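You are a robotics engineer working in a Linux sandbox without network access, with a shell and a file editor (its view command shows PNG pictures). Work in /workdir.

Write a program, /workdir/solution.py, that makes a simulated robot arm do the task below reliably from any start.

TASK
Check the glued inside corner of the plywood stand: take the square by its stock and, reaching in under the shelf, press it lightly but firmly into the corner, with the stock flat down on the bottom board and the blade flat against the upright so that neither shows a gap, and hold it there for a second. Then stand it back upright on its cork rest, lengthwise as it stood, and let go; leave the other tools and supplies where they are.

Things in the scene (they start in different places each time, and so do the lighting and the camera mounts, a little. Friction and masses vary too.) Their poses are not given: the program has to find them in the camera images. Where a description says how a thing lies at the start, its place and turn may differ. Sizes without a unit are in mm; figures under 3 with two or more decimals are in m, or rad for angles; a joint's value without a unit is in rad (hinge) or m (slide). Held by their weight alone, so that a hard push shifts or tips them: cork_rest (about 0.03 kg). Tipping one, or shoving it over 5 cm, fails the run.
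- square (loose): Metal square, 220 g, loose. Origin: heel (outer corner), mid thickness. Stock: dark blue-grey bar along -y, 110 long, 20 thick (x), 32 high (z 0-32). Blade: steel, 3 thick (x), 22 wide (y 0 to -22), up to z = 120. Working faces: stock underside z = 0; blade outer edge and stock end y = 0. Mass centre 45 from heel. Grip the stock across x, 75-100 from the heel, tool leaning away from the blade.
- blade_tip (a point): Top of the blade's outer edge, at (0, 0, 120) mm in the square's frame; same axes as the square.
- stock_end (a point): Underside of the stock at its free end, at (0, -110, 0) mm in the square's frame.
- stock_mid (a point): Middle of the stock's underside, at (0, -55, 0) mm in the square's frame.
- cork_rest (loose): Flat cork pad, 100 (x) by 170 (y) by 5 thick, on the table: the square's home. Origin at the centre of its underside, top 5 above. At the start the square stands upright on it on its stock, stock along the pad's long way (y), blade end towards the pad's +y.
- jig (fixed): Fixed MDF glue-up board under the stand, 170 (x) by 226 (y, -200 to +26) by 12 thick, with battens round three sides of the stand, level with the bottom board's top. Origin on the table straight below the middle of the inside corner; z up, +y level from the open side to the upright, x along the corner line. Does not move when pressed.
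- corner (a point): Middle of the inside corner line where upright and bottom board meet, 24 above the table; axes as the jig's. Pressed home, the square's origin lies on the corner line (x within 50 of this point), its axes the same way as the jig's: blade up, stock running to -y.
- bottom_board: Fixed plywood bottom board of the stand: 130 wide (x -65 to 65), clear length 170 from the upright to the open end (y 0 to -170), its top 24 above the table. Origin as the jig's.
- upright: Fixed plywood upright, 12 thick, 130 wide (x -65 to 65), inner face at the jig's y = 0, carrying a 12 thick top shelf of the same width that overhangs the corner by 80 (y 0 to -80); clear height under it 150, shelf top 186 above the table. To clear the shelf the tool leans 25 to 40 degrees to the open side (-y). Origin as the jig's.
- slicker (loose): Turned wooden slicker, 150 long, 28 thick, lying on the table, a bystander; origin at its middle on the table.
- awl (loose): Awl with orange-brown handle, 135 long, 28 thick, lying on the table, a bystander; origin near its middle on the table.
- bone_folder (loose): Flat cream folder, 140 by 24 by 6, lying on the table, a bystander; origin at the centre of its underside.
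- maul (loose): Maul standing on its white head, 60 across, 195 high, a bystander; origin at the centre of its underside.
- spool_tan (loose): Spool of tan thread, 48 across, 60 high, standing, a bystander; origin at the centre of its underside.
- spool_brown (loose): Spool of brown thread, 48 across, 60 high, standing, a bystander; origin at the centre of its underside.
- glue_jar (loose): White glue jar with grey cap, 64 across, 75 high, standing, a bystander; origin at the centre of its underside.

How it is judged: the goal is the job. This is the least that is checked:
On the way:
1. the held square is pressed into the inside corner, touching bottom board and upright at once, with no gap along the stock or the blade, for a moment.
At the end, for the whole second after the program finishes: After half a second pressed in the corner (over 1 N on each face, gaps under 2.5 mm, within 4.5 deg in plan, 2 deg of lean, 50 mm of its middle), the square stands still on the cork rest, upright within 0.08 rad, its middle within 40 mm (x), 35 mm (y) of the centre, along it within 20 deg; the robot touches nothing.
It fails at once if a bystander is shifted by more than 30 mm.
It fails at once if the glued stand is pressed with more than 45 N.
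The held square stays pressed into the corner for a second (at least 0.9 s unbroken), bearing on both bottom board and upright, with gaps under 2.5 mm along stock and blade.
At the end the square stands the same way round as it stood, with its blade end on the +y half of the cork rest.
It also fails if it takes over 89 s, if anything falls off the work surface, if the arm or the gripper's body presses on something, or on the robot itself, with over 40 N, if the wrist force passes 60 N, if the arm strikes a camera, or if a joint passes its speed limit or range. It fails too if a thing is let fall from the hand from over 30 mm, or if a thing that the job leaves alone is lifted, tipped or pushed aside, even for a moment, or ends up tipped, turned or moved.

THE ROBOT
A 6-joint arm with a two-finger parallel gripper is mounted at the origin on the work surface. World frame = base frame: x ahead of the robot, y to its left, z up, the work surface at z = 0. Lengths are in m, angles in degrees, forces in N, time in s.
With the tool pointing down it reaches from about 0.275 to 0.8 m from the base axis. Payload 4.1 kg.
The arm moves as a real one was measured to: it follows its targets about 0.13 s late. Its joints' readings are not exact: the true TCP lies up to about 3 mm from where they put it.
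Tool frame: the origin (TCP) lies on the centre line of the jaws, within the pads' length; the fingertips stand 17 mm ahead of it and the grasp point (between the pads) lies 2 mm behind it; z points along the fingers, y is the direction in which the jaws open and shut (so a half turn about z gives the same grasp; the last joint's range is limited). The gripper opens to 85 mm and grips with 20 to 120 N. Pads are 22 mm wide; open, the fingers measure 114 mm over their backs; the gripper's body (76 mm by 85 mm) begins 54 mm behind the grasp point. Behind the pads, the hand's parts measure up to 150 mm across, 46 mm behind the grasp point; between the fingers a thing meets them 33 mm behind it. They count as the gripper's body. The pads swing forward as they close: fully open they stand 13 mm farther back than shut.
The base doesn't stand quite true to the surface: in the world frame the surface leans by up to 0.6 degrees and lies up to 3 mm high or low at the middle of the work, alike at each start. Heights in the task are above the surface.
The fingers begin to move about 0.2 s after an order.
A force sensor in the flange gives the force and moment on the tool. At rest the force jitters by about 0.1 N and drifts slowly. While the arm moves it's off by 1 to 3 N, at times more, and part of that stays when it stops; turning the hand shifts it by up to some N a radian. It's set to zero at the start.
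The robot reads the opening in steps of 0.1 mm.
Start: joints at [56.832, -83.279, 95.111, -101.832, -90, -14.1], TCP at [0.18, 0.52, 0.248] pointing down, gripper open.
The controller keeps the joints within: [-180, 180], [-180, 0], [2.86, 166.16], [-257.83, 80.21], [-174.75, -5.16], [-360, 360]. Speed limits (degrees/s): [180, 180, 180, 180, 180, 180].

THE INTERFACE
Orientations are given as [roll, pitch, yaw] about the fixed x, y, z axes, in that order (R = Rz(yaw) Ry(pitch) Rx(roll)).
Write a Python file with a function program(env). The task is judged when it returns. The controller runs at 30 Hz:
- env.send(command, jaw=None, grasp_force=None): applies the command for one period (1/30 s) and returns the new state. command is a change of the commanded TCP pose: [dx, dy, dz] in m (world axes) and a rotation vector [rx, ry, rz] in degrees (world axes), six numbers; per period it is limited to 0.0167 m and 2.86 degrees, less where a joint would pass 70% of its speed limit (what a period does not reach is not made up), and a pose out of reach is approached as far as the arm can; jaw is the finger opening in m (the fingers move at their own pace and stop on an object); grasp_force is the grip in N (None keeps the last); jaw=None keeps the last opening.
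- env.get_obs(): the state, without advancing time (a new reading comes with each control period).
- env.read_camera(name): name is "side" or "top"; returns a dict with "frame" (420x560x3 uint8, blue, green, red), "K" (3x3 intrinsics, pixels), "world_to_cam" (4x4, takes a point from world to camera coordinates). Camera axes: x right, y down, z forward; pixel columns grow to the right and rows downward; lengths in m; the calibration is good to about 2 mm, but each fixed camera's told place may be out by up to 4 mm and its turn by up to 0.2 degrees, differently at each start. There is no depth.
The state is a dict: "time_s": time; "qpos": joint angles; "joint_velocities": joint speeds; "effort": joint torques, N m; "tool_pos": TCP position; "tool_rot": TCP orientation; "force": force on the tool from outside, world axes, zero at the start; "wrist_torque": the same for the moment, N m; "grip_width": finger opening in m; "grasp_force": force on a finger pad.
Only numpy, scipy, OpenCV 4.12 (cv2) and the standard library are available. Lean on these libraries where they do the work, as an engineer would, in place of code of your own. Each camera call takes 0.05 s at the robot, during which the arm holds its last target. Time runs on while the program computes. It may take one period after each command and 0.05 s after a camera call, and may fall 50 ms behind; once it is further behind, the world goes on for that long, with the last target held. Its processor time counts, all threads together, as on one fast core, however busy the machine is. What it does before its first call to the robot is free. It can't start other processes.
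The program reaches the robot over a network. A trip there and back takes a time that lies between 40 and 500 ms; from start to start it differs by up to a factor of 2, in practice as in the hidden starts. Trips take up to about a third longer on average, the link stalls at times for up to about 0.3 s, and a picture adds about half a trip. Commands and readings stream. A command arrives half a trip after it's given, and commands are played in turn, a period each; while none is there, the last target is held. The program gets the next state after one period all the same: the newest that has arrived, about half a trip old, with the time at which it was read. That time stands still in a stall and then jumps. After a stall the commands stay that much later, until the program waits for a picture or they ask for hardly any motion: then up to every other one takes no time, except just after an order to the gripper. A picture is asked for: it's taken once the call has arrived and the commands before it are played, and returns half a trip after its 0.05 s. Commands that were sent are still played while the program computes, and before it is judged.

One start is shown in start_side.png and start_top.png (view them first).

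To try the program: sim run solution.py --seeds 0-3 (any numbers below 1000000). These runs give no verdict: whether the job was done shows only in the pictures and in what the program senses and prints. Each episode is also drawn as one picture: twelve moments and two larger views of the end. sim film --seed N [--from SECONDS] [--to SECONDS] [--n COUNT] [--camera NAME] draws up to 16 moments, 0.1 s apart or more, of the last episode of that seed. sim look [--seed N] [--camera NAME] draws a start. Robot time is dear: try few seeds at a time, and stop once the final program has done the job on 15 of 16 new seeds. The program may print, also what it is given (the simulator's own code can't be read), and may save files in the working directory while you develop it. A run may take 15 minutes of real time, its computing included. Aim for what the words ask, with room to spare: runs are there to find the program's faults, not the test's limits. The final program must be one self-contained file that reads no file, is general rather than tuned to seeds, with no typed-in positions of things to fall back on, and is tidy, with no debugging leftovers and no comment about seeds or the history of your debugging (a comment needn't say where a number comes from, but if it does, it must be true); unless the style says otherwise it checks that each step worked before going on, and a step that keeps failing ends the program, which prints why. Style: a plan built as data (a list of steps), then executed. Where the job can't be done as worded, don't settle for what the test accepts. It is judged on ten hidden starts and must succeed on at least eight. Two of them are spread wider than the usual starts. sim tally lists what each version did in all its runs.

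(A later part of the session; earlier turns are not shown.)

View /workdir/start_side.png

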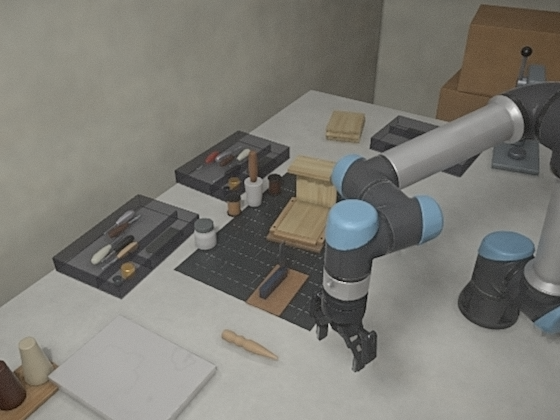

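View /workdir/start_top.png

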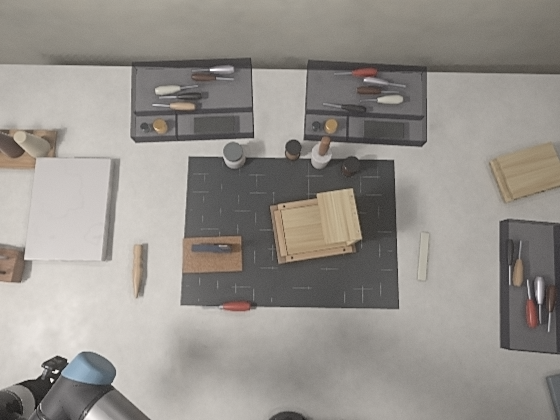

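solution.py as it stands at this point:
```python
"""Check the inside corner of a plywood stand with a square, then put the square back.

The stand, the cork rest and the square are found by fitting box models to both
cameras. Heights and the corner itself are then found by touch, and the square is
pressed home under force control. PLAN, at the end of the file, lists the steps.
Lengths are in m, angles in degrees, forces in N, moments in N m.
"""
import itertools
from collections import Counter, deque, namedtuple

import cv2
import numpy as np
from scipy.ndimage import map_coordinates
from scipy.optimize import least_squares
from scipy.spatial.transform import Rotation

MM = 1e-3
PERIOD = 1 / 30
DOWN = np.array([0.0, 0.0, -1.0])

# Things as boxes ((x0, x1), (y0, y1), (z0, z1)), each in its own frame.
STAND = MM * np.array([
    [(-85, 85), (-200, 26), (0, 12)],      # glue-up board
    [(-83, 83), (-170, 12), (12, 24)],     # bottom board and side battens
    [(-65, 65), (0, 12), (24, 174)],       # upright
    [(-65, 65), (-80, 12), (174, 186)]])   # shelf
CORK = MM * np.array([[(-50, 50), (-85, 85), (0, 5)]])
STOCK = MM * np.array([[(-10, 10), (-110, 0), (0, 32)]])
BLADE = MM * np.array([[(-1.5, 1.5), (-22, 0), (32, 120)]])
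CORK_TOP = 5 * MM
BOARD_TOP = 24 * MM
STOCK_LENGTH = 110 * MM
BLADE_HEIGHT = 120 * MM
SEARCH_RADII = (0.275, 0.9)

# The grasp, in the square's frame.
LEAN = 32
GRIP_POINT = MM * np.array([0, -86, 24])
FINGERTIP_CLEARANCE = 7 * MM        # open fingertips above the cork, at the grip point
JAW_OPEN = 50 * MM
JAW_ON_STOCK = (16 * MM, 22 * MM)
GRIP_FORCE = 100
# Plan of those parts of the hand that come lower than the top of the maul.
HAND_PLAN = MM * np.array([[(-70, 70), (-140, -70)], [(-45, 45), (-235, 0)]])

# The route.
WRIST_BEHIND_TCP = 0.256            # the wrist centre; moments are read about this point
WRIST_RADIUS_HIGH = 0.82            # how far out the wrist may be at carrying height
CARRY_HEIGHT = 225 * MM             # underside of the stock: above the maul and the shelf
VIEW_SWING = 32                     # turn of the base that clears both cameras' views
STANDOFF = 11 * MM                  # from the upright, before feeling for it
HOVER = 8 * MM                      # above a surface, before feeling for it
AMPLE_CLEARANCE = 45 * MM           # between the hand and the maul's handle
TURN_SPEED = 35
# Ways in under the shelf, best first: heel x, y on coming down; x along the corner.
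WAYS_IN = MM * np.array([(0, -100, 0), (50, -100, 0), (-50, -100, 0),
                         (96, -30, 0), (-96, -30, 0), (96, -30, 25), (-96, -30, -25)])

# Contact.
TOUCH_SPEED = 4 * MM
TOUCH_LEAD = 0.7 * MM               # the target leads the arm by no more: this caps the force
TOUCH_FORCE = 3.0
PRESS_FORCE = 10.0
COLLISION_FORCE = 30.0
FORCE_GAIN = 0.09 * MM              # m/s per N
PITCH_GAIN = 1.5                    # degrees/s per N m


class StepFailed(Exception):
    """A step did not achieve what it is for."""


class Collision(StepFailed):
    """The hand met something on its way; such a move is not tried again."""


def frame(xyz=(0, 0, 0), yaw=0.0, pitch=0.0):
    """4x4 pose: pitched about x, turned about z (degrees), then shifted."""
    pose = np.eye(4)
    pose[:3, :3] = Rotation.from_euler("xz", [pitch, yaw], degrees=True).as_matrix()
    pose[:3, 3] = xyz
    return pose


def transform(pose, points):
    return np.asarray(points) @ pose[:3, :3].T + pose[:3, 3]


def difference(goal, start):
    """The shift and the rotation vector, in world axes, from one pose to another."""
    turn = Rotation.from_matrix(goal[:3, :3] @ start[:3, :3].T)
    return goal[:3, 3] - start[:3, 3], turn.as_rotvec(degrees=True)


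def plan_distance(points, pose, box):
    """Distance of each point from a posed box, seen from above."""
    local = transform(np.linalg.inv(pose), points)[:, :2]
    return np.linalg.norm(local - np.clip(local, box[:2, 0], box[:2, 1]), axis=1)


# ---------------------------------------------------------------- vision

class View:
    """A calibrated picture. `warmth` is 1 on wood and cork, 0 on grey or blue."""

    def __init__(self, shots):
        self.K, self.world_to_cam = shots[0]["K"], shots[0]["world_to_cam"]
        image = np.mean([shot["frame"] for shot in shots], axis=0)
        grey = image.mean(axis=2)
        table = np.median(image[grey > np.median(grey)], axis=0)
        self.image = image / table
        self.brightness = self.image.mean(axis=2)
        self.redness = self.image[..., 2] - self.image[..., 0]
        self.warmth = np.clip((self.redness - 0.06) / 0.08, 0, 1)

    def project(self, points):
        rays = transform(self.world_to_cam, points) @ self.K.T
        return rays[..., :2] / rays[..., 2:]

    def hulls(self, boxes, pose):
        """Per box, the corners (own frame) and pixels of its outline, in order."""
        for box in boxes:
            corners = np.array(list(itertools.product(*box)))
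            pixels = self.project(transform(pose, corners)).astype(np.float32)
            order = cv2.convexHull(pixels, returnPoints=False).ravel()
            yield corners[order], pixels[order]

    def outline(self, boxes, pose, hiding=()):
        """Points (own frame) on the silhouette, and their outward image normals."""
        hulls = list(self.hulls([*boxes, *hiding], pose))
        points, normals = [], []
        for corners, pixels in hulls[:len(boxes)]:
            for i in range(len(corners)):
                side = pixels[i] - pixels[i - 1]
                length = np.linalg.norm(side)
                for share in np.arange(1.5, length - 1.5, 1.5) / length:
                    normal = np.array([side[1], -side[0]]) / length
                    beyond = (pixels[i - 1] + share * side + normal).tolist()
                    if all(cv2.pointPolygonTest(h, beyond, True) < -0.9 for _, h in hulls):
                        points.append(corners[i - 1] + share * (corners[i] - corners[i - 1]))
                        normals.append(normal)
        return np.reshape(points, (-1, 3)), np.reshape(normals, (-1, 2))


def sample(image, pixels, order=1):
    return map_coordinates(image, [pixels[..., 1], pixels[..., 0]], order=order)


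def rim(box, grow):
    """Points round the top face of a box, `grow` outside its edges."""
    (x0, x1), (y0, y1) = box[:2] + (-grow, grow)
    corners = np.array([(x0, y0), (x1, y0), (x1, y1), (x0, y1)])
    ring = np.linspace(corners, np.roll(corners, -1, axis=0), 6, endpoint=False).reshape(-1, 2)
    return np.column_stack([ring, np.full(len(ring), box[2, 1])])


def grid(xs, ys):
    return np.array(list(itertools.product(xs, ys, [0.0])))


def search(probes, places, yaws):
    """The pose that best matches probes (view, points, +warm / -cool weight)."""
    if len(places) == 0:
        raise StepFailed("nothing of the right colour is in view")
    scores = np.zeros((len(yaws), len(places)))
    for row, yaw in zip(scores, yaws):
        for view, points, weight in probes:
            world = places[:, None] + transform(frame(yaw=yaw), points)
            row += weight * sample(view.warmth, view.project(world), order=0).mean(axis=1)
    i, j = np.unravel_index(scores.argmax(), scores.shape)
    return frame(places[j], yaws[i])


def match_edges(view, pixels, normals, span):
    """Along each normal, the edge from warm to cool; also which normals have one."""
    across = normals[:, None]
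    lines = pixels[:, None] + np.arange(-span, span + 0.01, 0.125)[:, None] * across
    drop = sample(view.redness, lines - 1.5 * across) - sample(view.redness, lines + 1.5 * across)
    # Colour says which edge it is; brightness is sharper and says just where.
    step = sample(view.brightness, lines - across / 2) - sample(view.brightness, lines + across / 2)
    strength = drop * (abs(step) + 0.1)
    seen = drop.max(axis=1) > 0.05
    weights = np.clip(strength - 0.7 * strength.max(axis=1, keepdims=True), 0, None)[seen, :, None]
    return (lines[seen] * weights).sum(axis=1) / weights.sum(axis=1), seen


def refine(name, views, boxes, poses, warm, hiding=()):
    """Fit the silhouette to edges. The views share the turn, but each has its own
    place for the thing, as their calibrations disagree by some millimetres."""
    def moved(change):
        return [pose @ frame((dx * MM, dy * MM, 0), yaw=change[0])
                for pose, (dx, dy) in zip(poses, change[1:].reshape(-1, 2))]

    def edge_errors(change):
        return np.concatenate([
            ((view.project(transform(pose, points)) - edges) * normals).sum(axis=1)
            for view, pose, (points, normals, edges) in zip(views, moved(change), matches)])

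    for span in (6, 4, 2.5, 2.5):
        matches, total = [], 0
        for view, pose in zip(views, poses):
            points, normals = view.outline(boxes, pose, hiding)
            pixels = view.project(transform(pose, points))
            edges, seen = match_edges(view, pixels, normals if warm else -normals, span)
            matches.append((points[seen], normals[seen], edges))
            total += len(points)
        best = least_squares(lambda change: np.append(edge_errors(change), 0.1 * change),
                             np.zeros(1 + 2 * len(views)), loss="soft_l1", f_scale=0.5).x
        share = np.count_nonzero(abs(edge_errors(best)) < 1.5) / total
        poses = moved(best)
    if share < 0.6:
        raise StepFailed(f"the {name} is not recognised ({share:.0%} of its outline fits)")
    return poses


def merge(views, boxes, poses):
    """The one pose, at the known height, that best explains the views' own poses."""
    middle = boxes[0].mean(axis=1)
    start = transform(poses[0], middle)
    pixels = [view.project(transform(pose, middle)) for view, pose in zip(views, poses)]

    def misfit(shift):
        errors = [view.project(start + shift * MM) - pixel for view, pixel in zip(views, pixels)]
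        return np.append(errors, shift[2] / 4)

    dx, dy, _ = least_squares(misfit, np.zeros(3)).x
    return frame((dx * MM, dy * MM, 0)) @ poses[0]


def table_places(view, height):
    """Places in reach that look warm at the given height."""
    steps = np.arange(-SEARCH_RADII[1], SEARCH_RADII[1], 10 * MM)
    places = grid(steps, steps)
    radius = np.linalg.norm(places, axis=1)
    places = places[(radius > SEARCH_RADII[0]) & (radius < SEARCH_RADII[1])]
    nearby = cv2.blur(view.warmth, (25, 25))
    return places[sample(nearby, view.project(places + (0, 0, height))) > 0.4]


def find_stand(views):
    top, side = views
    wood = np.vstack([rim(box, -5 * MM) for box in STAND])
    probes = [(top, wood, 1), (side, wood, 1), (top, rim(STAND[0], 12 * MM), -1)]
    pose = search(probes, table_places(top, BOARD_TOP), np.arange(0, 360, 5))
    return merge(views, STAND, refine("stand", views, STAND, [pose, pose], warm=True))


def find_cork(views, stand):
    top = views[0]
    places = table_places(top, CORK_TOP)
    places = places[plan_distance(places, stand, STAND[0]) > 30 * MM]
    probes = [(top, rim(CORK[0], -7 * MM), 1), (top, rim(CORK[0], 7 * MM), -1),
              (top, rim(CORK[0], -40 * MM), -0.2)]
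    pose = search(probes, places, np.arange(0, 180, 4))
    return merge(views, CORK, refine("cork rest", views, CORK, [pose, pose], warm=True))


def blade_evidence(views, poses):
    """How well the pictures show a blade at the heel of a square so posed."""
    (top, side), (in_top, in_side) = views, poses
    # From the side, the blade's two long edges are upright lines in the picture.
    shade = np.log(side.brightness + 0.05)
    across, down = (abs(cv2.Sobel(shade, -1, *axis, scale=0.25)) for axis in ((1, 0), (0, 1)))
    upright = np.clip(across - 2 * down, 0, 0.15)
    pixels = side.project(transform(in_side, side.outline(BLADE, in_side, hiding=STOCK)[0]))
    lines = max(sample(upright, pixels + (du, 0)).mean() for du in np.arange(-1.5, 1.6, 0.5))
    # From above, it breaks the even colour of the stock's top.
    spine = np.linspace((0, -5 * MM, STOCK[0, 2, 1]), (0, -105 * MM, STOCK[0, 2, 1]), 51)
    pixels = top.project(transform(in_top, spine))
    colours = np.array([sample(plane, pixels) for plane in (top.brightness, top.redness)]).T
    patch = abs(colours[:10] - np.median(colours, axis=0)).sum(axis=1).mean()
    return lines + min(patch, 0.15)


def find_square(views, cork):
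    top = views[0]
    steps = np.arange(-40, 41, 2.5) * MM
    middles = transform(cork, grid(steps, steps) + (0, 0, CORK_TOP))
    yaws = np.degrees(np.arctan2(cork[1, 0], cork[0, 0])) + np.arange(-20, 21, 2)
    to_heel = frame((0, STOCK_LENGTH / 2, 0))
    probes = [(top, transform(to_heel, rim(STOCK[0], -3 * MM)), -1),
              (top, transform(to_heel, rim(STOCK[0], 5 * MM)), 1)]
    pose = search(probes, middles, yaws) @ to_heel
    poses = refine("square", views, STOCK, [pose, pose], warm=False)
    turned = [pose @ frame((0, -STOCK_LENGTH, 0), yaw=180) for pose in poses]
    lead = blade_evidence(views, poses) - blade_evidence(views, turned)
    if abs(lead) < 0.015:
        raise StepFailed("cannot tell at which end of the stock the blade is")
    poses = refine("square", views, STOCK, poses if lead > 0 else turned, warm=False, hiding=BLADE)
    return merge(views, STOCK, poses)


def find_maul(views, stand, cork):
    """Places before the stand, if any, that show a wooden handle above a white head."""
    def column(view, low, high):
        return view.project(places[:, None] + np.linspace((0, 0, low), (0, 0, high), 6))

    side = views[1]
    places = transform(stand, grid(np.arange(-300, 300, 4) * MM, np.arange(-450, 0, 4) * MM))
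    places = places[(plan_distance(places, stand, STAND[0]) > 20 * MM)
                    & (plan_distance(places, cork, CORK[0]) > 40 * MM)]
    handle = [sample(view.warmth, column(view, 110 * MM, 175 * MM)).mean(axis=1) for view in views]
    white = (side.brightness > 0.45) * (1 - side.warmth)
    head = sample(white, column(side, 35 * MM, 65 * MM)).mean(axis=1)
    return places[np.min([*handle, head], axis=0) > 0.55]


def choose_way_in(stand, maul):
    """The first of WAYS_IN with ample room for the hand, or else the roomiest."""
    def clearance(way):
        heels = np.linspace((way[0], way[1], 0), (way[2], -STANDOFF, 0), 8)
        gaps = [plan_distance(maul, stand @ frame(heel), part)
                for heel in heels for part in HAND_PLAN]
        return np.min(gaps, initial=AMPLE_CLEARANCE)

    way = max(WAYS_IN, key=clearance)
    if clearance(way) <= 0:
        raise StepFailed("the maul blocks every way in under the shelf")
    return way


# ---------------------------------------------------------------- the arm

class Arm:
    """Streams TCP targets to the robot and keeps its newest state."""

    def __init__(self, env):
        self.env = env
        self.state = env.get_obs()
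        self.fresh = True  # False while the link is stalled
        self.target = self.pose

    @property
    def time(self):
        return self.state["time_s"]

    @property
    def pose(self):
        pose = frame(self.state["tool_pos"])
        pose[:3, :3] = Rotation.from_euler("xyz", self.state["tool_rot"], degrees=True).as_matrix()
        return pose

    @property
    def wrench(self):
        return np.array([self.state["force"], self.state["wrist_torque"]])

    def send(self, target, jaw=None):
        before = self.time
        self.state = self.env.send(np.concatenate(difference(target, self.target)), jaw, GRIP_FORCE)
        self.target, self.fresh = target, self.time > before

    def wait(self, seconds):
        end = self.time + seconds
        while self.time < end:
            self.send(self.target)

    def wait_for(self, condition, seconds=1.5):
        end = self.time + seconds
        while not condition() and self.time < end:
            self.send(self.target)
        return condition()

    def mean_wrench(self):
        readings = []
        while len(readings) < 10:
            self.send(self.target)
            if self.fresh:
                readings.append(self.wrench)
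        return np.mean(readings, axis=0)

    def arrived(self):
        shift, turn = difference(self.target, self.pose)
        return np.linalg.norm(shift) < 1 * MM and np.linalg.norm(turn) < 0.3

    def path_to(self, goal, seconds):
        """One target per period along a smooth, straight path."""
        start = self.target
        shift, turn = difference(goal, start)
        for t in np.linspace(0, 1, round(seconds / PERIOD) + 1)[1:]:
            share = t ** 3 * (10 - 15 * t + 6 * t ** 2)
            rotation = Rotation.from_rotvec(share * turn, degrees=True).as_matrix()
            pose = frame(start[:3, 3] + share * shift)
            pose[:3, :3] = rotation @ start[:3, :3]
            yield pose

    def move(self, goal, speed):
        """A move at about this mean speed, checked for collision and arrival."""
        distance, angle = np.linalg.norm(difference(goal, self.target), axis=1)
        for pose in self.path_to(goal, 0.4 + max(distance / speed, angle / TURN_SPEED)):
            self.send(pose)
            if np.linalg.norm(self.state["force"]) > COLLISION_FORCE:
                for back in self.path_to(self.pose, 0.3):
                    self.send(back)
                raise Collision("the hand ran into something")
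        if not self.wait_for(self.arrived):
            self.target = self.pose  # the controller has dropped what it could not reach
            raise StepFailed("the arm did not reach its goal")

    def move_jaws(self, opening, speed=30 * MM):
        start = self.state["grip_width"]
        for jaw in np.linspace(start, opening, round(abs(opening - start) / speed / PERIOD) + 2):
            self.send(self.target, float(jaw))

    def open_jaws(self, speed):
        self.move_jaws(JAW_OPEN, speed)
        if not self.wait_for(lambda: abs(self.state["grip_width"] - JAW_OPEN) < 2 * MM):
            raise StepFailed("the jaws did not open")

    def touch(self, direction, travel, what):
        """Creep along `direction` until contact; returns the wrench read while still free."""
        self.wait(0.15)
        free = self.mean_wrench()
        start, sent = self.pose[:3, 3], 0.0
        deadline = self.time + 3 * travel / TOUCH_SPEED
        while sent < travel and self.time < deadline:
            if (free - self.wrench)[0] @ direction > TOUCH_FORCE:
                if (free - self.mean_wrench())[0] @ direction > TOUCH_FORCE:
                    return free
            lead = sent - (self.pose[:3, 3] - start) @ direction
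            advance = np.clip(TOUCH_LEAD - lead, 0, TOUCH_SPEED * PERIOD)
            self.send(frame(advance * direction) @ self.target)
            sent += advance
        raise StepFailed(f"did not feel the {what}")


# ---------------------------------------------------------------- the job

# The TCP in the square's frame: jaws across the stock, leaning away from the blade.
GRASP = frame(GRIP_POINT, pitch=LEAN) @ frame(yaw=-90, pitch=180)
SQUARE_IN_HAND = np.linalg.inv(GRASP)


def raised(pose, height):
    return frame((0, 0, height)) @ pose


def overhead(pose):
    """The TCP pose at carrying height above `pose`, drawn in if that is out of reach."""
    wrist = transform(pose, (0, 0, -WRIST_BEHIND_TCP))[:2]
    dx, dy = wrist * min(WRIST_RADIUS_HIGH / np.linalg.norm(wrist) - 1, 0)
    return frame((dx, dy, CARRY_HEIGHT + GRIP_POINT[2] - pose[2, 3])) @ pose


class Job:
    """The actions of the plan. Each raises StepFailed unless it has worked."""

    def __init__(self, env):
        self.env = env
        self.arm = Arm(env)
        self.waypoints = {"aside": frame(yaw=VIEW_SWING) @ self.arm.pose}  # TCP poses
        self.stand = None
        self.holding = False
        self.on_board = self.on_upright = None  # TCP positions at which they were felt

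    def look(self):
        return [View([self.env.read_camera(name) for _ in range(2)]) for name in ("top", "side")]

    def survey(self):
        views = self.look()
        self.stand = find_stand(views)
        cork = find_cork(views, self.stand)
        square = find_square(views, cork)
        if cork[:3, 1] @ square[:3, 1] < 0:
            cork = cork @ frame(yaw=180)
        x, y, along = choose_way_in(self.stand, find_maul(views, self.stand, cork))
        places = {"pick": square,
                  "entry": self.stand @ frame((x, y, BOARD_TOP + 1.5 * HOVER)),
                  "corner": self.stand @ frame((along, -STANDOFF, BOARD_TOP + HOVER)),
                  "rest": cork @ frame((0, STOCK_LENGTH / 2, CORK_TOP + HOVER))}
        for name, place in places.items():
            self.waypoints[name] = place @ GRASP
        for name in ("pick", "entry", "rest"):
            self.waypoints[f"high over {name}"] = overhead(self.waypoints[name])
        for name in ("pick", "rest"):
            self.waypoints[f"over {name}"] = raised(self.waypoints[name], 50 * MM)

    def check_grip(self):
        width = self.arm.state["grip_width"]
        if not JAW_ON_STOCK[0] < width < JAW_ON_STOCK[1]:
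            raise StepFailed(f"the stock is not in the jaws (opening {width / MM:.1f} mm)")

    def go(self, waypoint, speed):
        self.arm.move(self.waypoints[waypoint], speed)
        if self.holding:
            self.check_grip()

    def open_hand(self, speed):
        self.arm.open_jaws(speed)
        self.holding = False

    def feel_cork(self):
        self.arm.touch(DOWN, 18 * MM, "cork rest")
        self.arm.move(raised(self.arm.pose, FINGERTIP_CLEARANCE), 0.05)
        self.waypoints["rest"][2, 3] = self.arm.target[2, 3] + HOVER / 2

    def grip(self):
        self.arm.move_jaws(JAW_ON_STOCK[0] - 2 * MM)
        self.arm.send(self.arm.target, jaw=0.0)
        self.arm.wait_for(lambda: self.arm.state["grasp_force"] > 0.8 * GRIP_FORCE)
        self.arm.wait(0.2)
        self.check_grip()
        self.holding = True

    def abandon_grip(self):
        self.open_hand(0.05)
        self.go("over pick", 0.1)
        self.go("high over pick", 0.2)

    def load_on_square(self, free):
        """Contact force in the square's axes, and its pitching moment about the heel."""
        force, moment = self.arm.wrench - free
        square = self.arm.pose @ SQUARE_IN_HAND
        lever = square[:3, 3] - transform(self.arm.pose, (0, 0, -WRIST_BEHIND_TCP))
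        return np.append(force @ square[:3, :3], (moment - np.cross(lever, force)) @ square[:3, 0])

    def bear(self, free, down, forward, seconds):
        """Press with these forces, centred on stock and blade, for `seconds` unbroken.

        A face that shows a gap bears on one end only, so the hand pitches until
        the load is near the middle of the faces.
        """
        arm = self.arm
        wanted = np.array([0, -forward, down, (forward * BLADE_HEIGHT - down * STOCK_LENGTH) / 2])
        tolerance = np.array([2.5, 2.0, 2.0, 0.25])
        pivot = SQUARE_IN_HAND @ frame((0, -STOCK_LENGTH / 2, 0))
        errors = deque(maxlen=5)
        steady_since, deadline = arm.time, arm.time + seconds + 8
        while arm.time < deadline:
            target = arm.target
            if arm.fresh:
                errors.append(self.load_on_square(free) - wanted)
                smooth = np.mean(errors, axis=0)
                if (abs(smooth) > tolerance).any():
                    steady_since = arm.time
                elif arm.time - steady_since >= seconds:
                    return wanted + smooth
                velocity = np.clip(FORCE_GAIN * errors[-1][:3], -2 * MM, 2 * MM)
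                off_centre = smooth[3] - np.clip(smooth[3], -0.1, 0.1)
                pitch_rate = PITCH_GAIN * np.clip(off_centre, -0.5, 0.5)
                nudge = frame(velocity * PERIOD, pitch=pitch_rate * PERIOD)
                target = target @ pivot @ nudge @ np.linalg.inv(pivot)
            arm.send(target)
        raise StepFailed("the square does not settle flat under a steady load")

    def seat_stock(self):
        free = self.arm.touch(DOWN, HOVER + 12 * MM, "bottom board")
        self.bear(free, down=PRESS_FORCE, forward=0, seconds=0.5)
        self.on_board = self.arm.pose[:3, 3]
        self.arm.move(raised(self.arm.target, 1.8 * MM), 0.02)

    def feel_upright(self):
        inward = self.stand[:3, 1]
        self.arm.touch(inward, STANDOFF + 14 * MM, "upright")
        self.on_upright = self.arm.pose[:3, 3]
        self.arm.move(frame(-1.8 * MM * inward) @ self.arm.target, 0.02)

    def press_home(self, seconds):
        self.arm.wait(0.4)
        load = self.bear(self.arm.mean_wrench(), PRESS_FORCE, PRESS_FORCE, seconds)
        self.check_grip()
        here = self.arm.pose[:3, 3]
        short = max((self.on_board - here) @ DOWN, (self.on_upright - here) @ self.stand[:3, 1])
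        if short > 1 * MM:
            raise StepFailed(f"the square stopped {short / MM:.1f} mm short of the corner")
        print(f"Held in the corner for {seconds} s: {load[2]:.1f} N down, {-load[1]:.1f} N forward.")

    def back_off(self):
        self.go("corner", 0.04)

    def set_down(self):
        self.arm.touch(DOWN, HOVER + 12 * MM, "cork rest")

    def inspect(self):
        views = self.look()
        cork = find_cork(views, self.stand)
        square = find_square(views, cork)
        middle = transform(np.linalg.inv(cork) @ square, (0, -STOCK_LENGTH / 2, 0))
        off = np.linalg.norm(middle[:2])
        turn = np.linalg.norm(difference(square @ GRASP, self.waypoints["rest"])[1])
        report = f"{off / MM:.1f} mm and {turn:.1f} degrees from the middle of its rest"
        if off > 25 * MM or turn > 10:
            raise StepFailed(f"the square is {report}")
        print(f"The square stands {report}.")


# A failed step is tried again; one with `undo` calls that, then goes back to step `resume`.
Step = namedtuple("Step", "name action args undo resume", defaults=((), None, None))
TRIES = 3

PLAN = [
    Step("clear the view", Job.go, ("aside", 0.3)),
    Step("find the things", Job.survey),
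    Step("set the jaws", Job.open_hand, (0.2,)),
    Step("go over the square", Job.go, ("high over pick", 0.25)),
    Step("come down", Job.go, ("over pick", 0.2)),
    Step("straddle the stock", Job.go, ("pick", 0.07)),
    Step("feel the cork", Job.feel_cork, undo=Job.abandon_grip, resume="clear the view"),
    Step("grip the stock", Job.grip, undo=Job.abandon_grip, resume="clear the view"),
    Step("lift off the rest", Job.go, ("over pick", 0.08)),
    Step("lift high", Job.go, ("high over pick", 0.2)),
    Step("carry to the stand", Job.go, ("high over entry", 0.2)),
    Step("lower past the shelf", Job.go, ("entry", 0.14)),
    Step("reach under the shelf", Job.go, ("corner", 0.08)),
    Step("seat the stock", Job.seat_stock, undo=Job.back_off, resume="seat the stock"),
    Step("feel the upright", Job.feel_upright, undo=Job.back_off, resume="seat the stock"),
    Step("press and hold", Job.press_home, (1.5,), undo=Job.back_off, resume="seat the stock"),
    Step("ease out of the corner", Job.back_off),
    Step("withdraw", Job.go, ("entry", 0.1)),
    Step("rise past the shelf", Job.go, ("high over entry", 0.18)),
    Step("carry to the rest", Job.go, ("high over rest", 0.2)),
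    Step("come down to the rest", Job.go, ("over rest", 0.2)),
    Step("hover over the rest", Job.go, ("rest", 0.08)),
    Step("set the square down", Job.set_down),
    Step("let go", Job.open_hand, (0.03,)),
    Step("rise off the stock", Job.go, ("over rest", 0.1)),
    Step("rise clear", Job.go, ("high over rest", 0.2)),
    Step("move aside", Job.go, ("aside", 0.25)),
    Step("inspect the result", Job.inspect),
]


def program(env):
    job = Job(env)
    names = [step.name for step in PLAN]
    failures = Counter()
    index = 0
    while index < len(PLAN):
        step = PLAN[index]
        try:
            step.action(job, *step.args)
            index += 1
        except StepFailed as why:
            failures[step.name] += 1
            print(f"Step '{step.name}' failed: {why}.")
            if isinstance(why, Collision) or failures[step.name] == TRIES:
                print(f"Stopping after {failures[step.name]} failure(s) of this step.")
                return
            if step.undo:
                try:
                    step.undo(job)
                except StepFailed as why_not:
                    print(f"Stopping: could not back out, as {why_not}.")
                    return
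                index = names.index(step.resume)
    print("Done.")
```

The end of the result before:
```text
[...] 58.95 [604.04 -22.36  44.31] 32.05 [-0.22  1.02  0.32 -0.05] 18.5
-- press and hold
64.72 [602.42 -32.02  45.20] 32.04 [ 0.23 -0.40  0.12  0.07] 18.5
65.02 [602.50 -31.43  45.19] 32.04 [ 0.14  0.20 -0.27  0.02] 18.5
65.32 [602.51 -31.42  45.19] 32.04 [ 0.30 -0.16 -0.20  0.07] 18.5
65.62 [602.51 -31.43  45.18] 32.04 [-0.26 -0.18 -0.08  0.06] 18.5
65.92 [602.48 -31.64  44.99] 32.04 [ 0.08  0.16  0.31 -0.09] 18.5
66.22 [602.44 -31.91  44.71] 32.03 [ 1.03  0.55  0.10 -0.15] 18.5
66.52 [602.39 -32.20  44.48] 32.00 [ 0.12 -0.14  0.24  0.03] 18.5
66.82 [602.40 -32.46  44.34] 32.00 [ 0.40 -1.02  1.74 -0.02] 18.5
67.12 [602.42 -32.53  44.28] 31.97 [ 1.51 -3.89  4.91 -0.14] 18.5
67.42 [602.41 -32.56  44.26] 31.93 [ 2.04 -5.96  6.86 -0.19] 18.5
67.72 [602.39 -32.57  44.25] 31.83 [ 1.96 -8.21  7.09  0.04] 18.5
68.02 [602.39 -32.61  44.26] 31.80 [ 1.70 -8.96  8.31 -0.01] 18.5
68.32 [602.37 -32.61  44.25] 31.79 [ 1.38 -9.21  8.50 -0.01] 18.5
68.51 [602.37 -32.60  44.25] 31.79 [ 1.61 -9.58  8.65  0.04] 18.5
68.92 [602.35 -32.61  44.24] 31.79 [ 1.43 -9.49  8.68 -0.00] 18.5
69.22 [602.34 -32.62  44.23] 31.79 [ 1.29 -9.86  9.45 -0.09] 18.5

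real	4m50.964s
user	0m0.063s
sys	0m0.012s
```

```bash
cd /workdir; python3 - <<'E'
s=open('solution.py').read()
def rep(a,b):
    global s
    assert a in s,a
    s=s.replace(a,b)
rep('''Step = namedtuple("Step", "name action args undo resume", defaults=((), None, None))''','''# A step with `start_by` is not begun after that time, so as to end within the time limit.
Step = namedtuple("Step", "name action args undo resume start_by",
                  defaults=((), None, None, np.inf))''')
rep('("aside", 0.25)),','("aside", 0.25), start_by=80),')
rep('Job.inspect),','Job.inspect, start_by=85),')
rep('''        step = PLAN[index]
''','''        step = PLAN[index]
        if job.arm.time > step.start_by:
            print(f"Stopping: no time left to {step.name}.")
            return
''')
open('solution.py','w').write(s)
E
sed -n 60,300p solution.py; awk 'length>100' solution.py; sim run solution.py --seeds 200-203
```

```text
TOUCH_SPEED = 4 * MM
TOUCH_LEAD = 0.7 * MM               # the target leads the arm by no more: this caps the force
TOUCH_FORCE = 3.0
PRESS_FORCE = 10.0
COLLISION_FORCE = 30.0
FORCE_GAIN = 0.09 * MM              # m/s per N
PITCH_GAIN = 1.5                    # degrees/s per N m


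class StepFailed(Exception):
    """A step did not achieve what it is for."""


class Collision(StepFailed):
    """The hand met something on its way; such a move is not tried again."""


def frame(xyz=(0, 0, 0), yaw=0.0, pitch=0.0):
    """4x4 pose: pitched about x, turned about z (degrees), then shifted."""
    pose = np.eye(4)
    pose[:3, :3] = Rotation.from_euler("xz", [pitch, yaw], degrees=True).as_matrix()
    pose[:3, 3] = xyz
    return pose


def transform(pose, points):
    return np.asarray(points) @ pose[:3, :3].T + pose[:3, 3]


def difference(goal, start):
    """The shift and the rotation vector, in world axes, from one pose to another."""
    turn = Rotation.from_matrix(goal[:3, :3] @ start[:3, :3].T)
    return goal[:3, 3] - start[:3, 3], turn.as_rotvec(degrees=True)


def plan_distance(points, pose, box):
    """Distance of each point from a posed box, seen from above."""
    local = transform(np.linalg.inv(pose), points)[:, :2]
    return np.linalg.norm(local - np.clip(local, box[:2, 0], box[:2, 1]), axis=1)


# ---------------------------------------------------------------- vision

class View:
    """A calibrated picture. `warmth` is 1 on wood and cork, 0 on grey or blue."""

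    def __init__(self, shots):
        self.K, self.world_to_cam = shots[0]["K"], shots[0]["world_to_cam"]
        image = np.mean([shot["frame"] for shot in shots], axis=0)
        grey = image.mean(axis=2)
        table = np.median(image[grey > np.median(grey)], axis=0)
        self.image = image / table
        self.brightness = self.image.mean(axis=2)
        self.redness = self.image[..., 2] - self.image[..., 0]
        self.warmth = np.clip((self.redness - 0.06) / 0.08, 0, 1)

    def project(self, points):
        rays = transform(self.world_to_cam, points) @ self.K.T
        return rays[..., :2] / rays[..., 2:]

    def hulls(self, boxes, pose):
        """Per box, the corners (own frame) and pixels of its outline, in order."""
        for box in boxes:
            corners = np.array(list(itertools.product(*box)))
            pixels = self.project(transform(pose, corners)).astype(np.float32)
            order = cv2.convexHull(pixels, returnPoints=False).ravel()
            yield corners[order], pixels[order]

    def outline(self, boxes, pose, hiding=()):
        """Points (own frame) on the silhouette, and their outward image normals."""
        hulls = list(self.hulls([*boxes, *hiding], pose))
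        points, normals = [], []
        for corners, pixels in hulls[:len(boxes)]:
            for i in range(len(corners)):
                side = pixels[i] - pixels[i - 1]
                length = np.linalg.norm(side)
                for share in np.arange(1.5, length - 1.5, 1.5) / length:
                    normal = np.array([side[1], -side[0]]) / length
                    beyond = (pixels[i - 1] + share * side + normal).tolist()
                    if all(cv2.pointPolygonTest(h, beyond, True) < -0.9 for _, h in hulls):
                        points.append(corners[i - 1] + share * (corners[i] - corners[i - 1]))
                        normals.append(normal)
        return np.reshape(points, (-1, 3)), np.reshape(normals, (-1, 2))


def sample(image, pixels, order=1):
    return map_coordinates(image, [pixels[..., 1], pixels[..., 0]], order=order)


def rim(box, grow):
    """Points round the top face of a box, `grow` outside its edges."""
    (x0, x1), (y0, y1) = box[:2] + (-grow, grow)
    corners = np.array([(x0, y0), (x1, y0), (x1, y1), (x0, y1)])
    ring = np.linspace(corners, np.roll(corners, -1, axis=0), 6, endpoint=False).reshape(-1, 2)
    return np.column_stack([ring, np.full(len(ring), box[2, 1])])


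def grid(xs, ys):
    return np.array(list(itertools.product(xs, ys, [0.0])))


def search(probes, places, yaws):
    """The pose that best matches probes (view, points, +warm / -cool weight)."""
    if len(places) == 0:
        raise StepFailed("nothing of the right colour is in view")
    scores = np.zeros((len(yaws), len(places)))
    for row, yaw in zip(scores, yaws):
        for view, points, weight in probes:
            world = places[:, None] + transform(frame(yaw=yaw), points)
            row += weight * sample(view.warmth, view.project(world), order=0).mean(axis=1)
    i, j = np.unravel_index(scores.argmax(), scores.shape)
    return frame(places[j], yaws[i])


def match_edges(view, pixels, normals, span):
    """Along each normal, the edge from warm to cool; also which normals have one."""
    across = normals[:, None]
    lines = pixels[:, None] + np.arange(-span, span + 0.01, 0.125)[:, None] * across
    drop = sample(view.redness, lines - 1.5 * across) - sample(view.redness, lines + 1.5 * across)
    # Colour says which edge it is; brightness is sharper and says just where.
    step = sample(view.brightness, lines - across / 2) - sample(view.brightness, lines + across / 2)
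    strength = drop * (abs(step) + 0.1)
    seen = drop.max(axis=1) > 0.05
    weights = np.clip(strength - 0.7 * strength.max(axis=1, keepdims=True), 0, None)[seen, :, None]
    return (lines[seen] * weights).sum(axis=1) / weights.sum(axis=1), seen


def refine(name, views, boxes, poses, warm, hiding=()):
    """Fit the silhouette to edges. The views share the turn, but each has its own
    place for the thing, as their calibrations disagree by some millimetres."""
    def moved(change):
        return [pose @ frame((dx * MM, dy * MM, 0), yaw=change[0])
                for pose, (dx, dy) in zip(poses, change[1:].reshape(-1, 2))]

    def edge_errors(change):
        return np.concatenate([
            ((view.project(transform(pose, points)) - edges) * normals).sum(axis=1)
            for view, pose, (points, normals, edges) in zip(views, moved(change), matches)])

    for span in (6, 4, 2.5, 2.5):
        matches, total = [], 0
        for view, pose in zip(views, poses):
            points, normals = view.outline(boxes, pose, hiding)
            pixels = view.project(transform(pose, points))
            edges, seen = match_edges(view, pixels, normals if warm else -normals, span)
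            matches.append((points[seen], normals[seen], edges))
            total += len(points)
        best = least_squares(lambda change: np.append(edge_errors(change), 0.1 * change),
                             np.zeros(1 + 2 * len(views)), loss="soft_l1", f_scale=0.5).x
        share = np.count_nonzero(abs(edge_errors(best)) < 1.5) / total
        poses = moved(best)
    if share < 0.6:
        raise StepFailed(f"the {name} is not recognised ({share:.0%} of its outline fits)")
    return poses


def merge(views, boxes, poses):
    """The one pose, at the known height, that best explains the views' own poses."""
    middle = boxes[0].mean(axis=1)
    start = transform(poses[0], middle)
    pixels = [view.project(transform(pose, middle)) for view, pose in zip(views, poses)]

    def misfit(shift):
        errors = [view.project(start + shift * MM) - pixel for view, pixel in zip(views, pixels)]
        return np.append(errors, shift[2] / 4)

    dx, dy, _ = least_squares(misfit, np.zeros(3)).x
    return frame((dx * MM, dy * MM, 0)) @ poses[0]


def table_places(view, height):
    """Places in reach that look warm at the given height."""
    steps = np.arange(-SEARCH_RADII[1], SEARCH_RADII[1], 10 * MM)
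    places = grid(steps, steps)
    radius = np.linalg.norm(places, axis=1)
    places = places[(radius > SEARCH_RADII[0]) & (radius < SEARCH_RADII[1])]
    nearby = cv2.blur(view.warmth, (25, 25))
    return places[sample(nearby, view.project(places + (0, 0, height))) > 0.4]


def find_stand(views):
    top, side = views
    wood = np.vstack([rim(box, -5 * MM) for box in STAND])
    probes = [(top, wood, 1), (side, wood, 1), (top, rim(STAND[0], 12 * MM), -1)]
    pose = search(probes, table_places(top, BOARD_TOP), np.arange(0, 360, 5))
    return merge(views, STAND, refine("stand", views, STAND, [pose, pose], warm=True))


def find_cork(views, stand):
    top = views[0]
    places = table_places(top, CORK_TOP)
    places = places[plan_distance(places, stand, STAND[0]) > 30 * MM]
    probes = [(top, rim(CORK[0], -7 * MM), 1), (top, rim(CORK[0], 7 * MM), -1),
              (top, rim(CORK[0], -40 * MM), -0.2)]
    pose = search(probes, places, np.arange(0, 180, 4))
    return merge(views, CORK, refine("cork rest", views, CORK, [pose, pose], warm=True))


def blade_evidence(views, poses):
    """How well the pictures show a blade at the heel of a square so posed."""
    (top, side), (in_top, in_side) = views, poses
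    # From the side, the blade's two long edges are upright lines in the picture.
    shade = np.log(side.brightness + 0.05)
    across, down = (abs(cv2.Sobel(shade, -1, *axis, scale=0.25)) for axis in ((1, 0), (0, 1)))
    upright = np.clip(across - 2 * down, 0, 0.15)
    pixels = side.project(transform(in_side, side.outline(BLADE, in_side, hiding=STOCK)[0]))
    lines = max(sample(upright, pixels + (du, 0)).mean() for du in np.arange(-1.5, 1.6, 0.5))
    # From above, it breaks the even colour of the stock's top.
    spine = np.linspace((0, -5 * MM, STOCK[0, 2, 1]), (0, -105 * MM, STOCK[0, 2, 1]), 51)
    pixels = top.project(transform(in_top, spine))
    colours = np.array([sample(plane, pixels) for plane in (top.brightness, top.redness)]).T
    patch = abs(colours[:10] - np.median(colours, axis=0)).sum(axis=1).mean()
    return lines + min(patch, 0.15)


def find_square(views, cork):
    top = views[0]
    steps = np.arange(-40, 41, 2.5) * MM
    middles = transform(cork, grid(steps, steps) + (0, 0, CORK_TOP))
    yaws = np.degrees(np.arctan2(cork[1, 0], cork[0, 0])) + np.arange(-20, 21, 2)
    to_heel = frame((0, STOCK_LENGTH / 2, 0))
    probes = [(top, transform(to_heel, rim(STOCK[0], -3 * MM)), -1),
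              (top, transform(to_heel, rim(STOCK[0], 5 * MM)), 1)]
    pose = search(probes, middles, yaws) @ to_heel
    poses = refine("square", views, STOCK, [pose, pose], warm=False)
    turned = [pose @ frame((0, -STOCK_LENGTH, 0), yaw=180) for pose in poses]
    lead = blade_evidence(views, poses) - blade_evidence(views, turned)
    if abs(lead) < 0.015:
        raise StepFailed("cannot tell at which end of the stock the blade is")
    poses = refine("square", views, STOCK, poses if lead > 0 else turned, warm=False, hiding=BLADE)
    return merge(views, STOCK, poses)


def find_maul(views, stand, cork):
    """Places before the stand, if any, that show a wooden handle above a white head."""
    def column(view, low, high):
        return view.project(places[:, None] + np.linspace((0, 0, low), (0, 0, high), 6))

    side = views[1]
    places = transform(stand, grid(np.arange(-300, 300, 4) * MM, np.arange(-450, 0, 4) * MM))
    places = places[(plan_distance(places, stand, STAND[0]) > 20 * MM)
        print(f"Held in the corner for {seconds} s: {load[2]:.1f} N down, {-load[1]:.1f} N forward.")
seed 200: ran (60.76 s, 0.88 s of it while the program computed)
  peaks (forces smoothed over 0.04 s; joint_speed as a share of its limit): {'wrist_N': 11.79, 'joint_speed': 0.24}
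  printed:
    Held in the corner for 1.5 s: 9.2 N down, 10.0 N forward.
    The square stands 0.3 mm and 1.0 degrees from the middle of its rest.
    Done.
seed 201: ran (65.86 s, 0.97 s of it while the program computed)
  peaks (forces smoothed over 0.04 s; joint_speed as a share of its limit): {'wrist_N': 12.48, 'joint_speed': 0.24}
  printed:
    Held in the corner for 1.5 s: 9.1 N down, 10.0 N forward.
    The square stands 3.2 mm and 0.7 degrees from the middle of its rest.
    Done.
seed 202: ran (60.14 s, 0.82 s of it while the program computed)
  peaks (forces smoothed over 0.04 s; joint_speed as a share of its limit): {'wrist_N': 13.62, 'joint_speed': 0.24}
  printed:
    Held in the corner for 1.5 s: 9.2 N down, 10.0 N forward.
    The square stands 3.6 mm and 0.6 degrees from the middle of its rest.
    Done.
seed 203: ran (62.23 s, 0.84 s of it while the program computed)
  peaks (forces smoothed over 0.04 s; joint_speed as a share of its limit): {'wrist_N': 11.31, 'joint_speed': 0.24}
  printed:
    Held in the corner for 1.5 s: 9.2 N down, 9.6 N forward.
    The square stands 2.7 mm and 0.4 degrees from the middle of its rest.
    Done.
seed 200 drawn, picture: /workdir/pics/film_22_200.png
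seed 201 drawn, picture: /workdir/pics/film_22_201.png
seed 202 drawn, picture: /workdir/pics/film_22_202.png
seed 203 drawn, picture: /workdir/pics/film_22_203.png
4 run
```

```bash
cd /workdir; cat > stress.py <<'E'
import pickle,copy
from solution import *
rng=np.random.default_rng(0); bad=0;n=0;W=[]
for s in '0 1 2 3 4 5 6 7 r586697 r319879 r570827'.split():
    d=pickle.load(open(f'data/s{s}.pkl','rb'))
    def run(V):
        j=find_stand(V);c=find_cork(V,j);return j,find_square(V,c)
    ref=run([View(d['top'][:2]),View(d['side'][:2])])
    for k in range(5):
        V=[]
        for cam in('top','side'):
            c=copy.deepcopy(d[cam][0]); im=(c['frame']/255.)**rng.uniform(.8,1.25)*255*rng.uniform(.55,1.2)*rng.uniform(.93,1.07,3)
            c['frame']=np.clip(im+rng.normal(0,2,im.shape),0,255); c['world_to_cam'][:3,3]+=rng.uniform(-.004,.004,3); V.append(View([c]))
        n+=1
        try: W.append(np.ravel([np.linalg.norm(difference(a,b),axis=1)*(1e3,1) for a,b in zip(run(V),ref)]))
        except StepFailed as e: print(s,e); bad+=1
print(n,bad,np.max(W,0).round(1))
E
OPENBLAS_NUM_THREADS=1 python3 stress.py; sim run solution.py --seeds 204-207 | grep -v drawn
```

```text
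55 0 [8.8 0.2 5.3 0.7]
seed 204: ran (63.32 s, 0.65 s of it while the program computed)
  peaks (forces smoothed over 0.04 s; joint_speed as a share of its limit): {'wrist_N': 11.58, 'joint_speed': 0.25}
  printed:
    Held in the corner for 1.5 s: 9.1 N down, 10.1 N forward.
    The square stands 3.6 mm and 0.5 degrees from the middle of its rest.
    Done.
seed 205: ran (61.66 s, 0.79 s of it while the program computed)
  peaks (forces smoothed over 0.04 s; joint_speed as a share of its limit): {'wrist_N': 12.05, 'joint_speed': 0.24}
  printed:
    Held in the corner for 1.5 s: 9.1 N down, 9.7 N forward.
    The square stands 1.2 mm and 0.0 degrees from the middle of its rest.
    Done.
seed 206: ran (64.35 s, 0.74 s of it while the program computed)
  peaks (forces smoothed over 0.04 s; joint_speed as a share of its limit): {'wrist_N': 12.08, 'joint_speed': 0.24}
  printed:
    Held in the corner for 1.5 s: 9.2 N down, 9.6 N forward.
    The square stands 1.3 mm and 0.0 degrees from the middle of its rest.
    Done.
seed 207: ran (63.18 s, 0.82 s of it while the program computed)
  peaks (forces smoothed over 0.04 s; joint_speed as a share of its limit): {'wrist_N': 12.04, 'joint_speed': 0.25}
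  printed:
    Held in the corner for 1.5 s: 9.2 N down, 9.8 N forward.
    The square stands 0.3 mm and 0.1 degrees from the middle of its rest.
    Done.
4 run
```

```bash
cd /workdir; sim run solution.py --seeds 208-211 | grep -v drawn
```

```bash
cd /workdir; sim run solution.py --seeds 212-215 | grep -v drawn; for s in $(seq 200 215); do sim look --seed $s --camera top; done > looks.txt; python3 -c "
import cv2,numpy as np,glob
R=[]
for i,l in enumerate(open('looks.txt')):
    a=cv2.imread(l.split()[-1]); f=cv2.imread(glob.glob(f'pics/film_*_{200+i}.png')[0])
    b=cv2.resize(f[675:,:600],(560,420),interpolation=cv2.INTER_AREA); s=f[675:,600:]
    g=lambda x:cv2.GaussianBlur(x,(0,0),1)
    d=(cv2.absdiff(g(a),g(b)).astype(int)*4).clip(0,255).astype(np.uint8)
    m=np.hstack([d[110:340,110:460],s[140:370,200:400]]).copy(); cv2.putText(m,str(200+i),(5,20),0,.6,(0,255,255),1); R.append(m)
R+=[R[0]*0]*2
cv2.imwrite('m.png',np.vstack([np.hstack(R[i:i+3]) for i in range(0,18,3)]))"; sim tally
```

View /workdir/m.png

```text
seed 208: ran (62.87 s, 0.78 s of it while the program computed)
  peaks (forces smoothed over 0.04 s; joint_speed as a share of its limit): {'wrist_N': 12.14, 'joint_speed': 0.24}
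  printed:
    Held in the corner for 1.5 s: 9.3 N down, 10.0 N forward.
    The square stands 1.1 mm and 0.5 degrees from the middle of its rest.
    Done.
seed 209: ran (60.85 s, 1.23 s of it while the program computed)
  peaks (forces smoothed over 0.04 s; joint_speed as a share of its limit): {'wrist_N': 11.46, 'joint_speed': 0.24}
  printed:
    Held in the corner for 1.5 s: 9.1 N down, 9.7 N forward.
    The square stands 1.6 mm and 0.3 degrees from the middle of its rest.
    Done.
seed 210: ran (61.49 s, 0.88 s of it while the program computed)
  peaks (forces smoothed over 0.04 s; joint_speed as a share of its limit): {'wrist_N': 12.61, 'joint_speed': 0.23}
  printed:
    Held in the corner for 1.5 s: 9.1 N down, 9.9 N forward.
    The square stands 3.8 mm and 1.0 degrees from the middle of its rest.
    Done.
seed 211: ran (62.52 s, 0.59 s of it while the program computed)
  peaks (forces smoothed over 0.04 s; joint_speed as a share of its limit): {'wrist_N': 11.33, 'joint_speed': 0.24}
  printed:
    Held in the corner for 1.5 s: 9.0 N down, 9.7 N forward.
    The square stands 1.7 mm and 0.8 degrees from the middle of its rest.
    Done.
4 run
```

```text
seed 212: ran (61.83 s, 0.94 s of it while the program computed)
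  peaks (forces smoothed over 0.04 s; joint_speed as a share of its limit): {'wrist_N': 11.96, 'joint_speed': 0.24}
  printed:
    Held in the corner for 1.5 s: 9.3 N down, 10.0 N forward.
    The square stands 1.9 mm and 0.8 degrees from the middle of its rest.
    Done.
seed 213: ran (59.8 s, 0.78 s of it while the program computed)
  peaks (forces smoothed over 0.04 s; joint_speed as a share of its limit): {'wrist_N': 10.51, 'joint_speed': 0.24}
  printed:
    Held in the corner for 1.5 s: 9.3 N down, 9.9 N forward.
    The square stands 5.1 mm and 0.3 degrees from the middle of its rest.
    Done.
seed 214: ran (61.24 s, 1.31 s of it while the program computed)
  peaks (forces smoothed over 0.04 s; joint_speed as a share of its limit): {'wrist_N': 12.68, 'joint_speed': 0.35}
  printed:
    Held in the corner for 1.5 s: 9.2 N down, 9.9 N forward.
    The square stands 4.1 mm and 0.2 degrees from the middle of its rest.
    Done.
seed 215: ran (60.12 s, 0.72 s of it while the program computed)
  peaks (forces smoothed over 0.04 s; joint_speed as a share of its limit): {'wrist_N': 12.83, 'joint_speed': 0.24}
  printed:
    Held in the corner for 1.5 s: 9.0 N down, 10.0 N forward.
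    The square stands 3.0 mm and 0.7 degrees from the middle of its rest.
    Done.
4 run
version 1, cap0.py: 1 runs, on seeds 0; peak wrist force 0 N, highest fall 0 mm, largest shift of a thing to be left alone 3 mm
version 2, cap1.py: 8 runs, on seeds 0-7; peak wrist force 1 N, highest fall 0 mm, largest shift of a thing to be left alone 3 mm
version 3, dev.py: 1 runs, on seeds 0; peak wrist force 14 N, highest fall 0 mm, largest shift of a thing to be left alone 3 mm
version 4, dev.py: 3 runs, on seeds 119,121,125; peak wrist force 0 N, highest fall 0 mm, largest shift of a thing to be left alone 0 mm
version 5, dev.py: 3 runs, on seeds 119,121,125; peak wrist force 12 N, highest fall 0 mm, largest shift of a thing to be left alone 2 mm
version 6, dev_inj.py: 2 runs, on seeds 1,6; peak wrist force 12 N, highest fall 0 mm, largest shift of a thing to be left alone 2 mm
version 7, solution.py as it stands: 16 runs, on seeds 200-215; peak wrist force 14 N, highest fall 0 mm, largest shift of a thing to be left alone 4 mm
```

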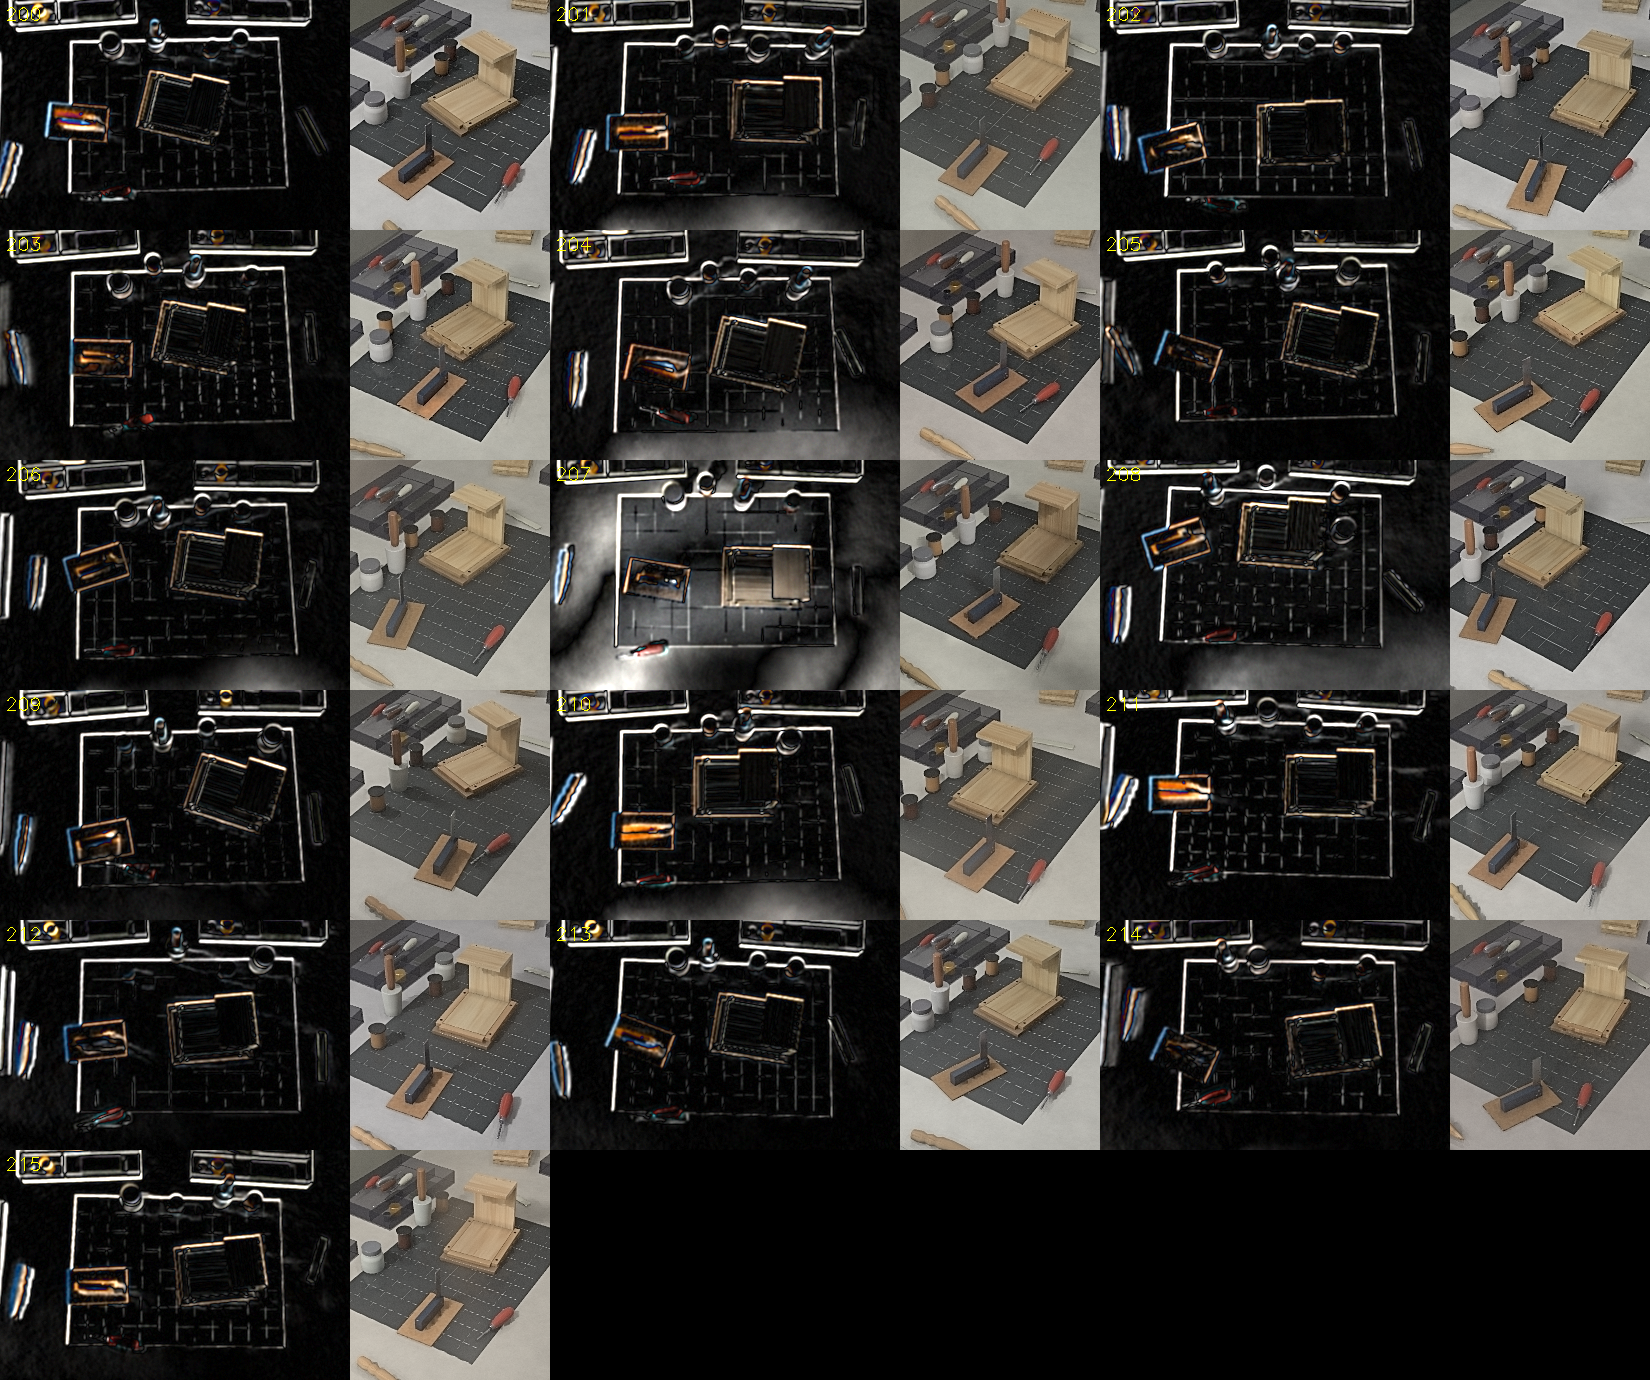

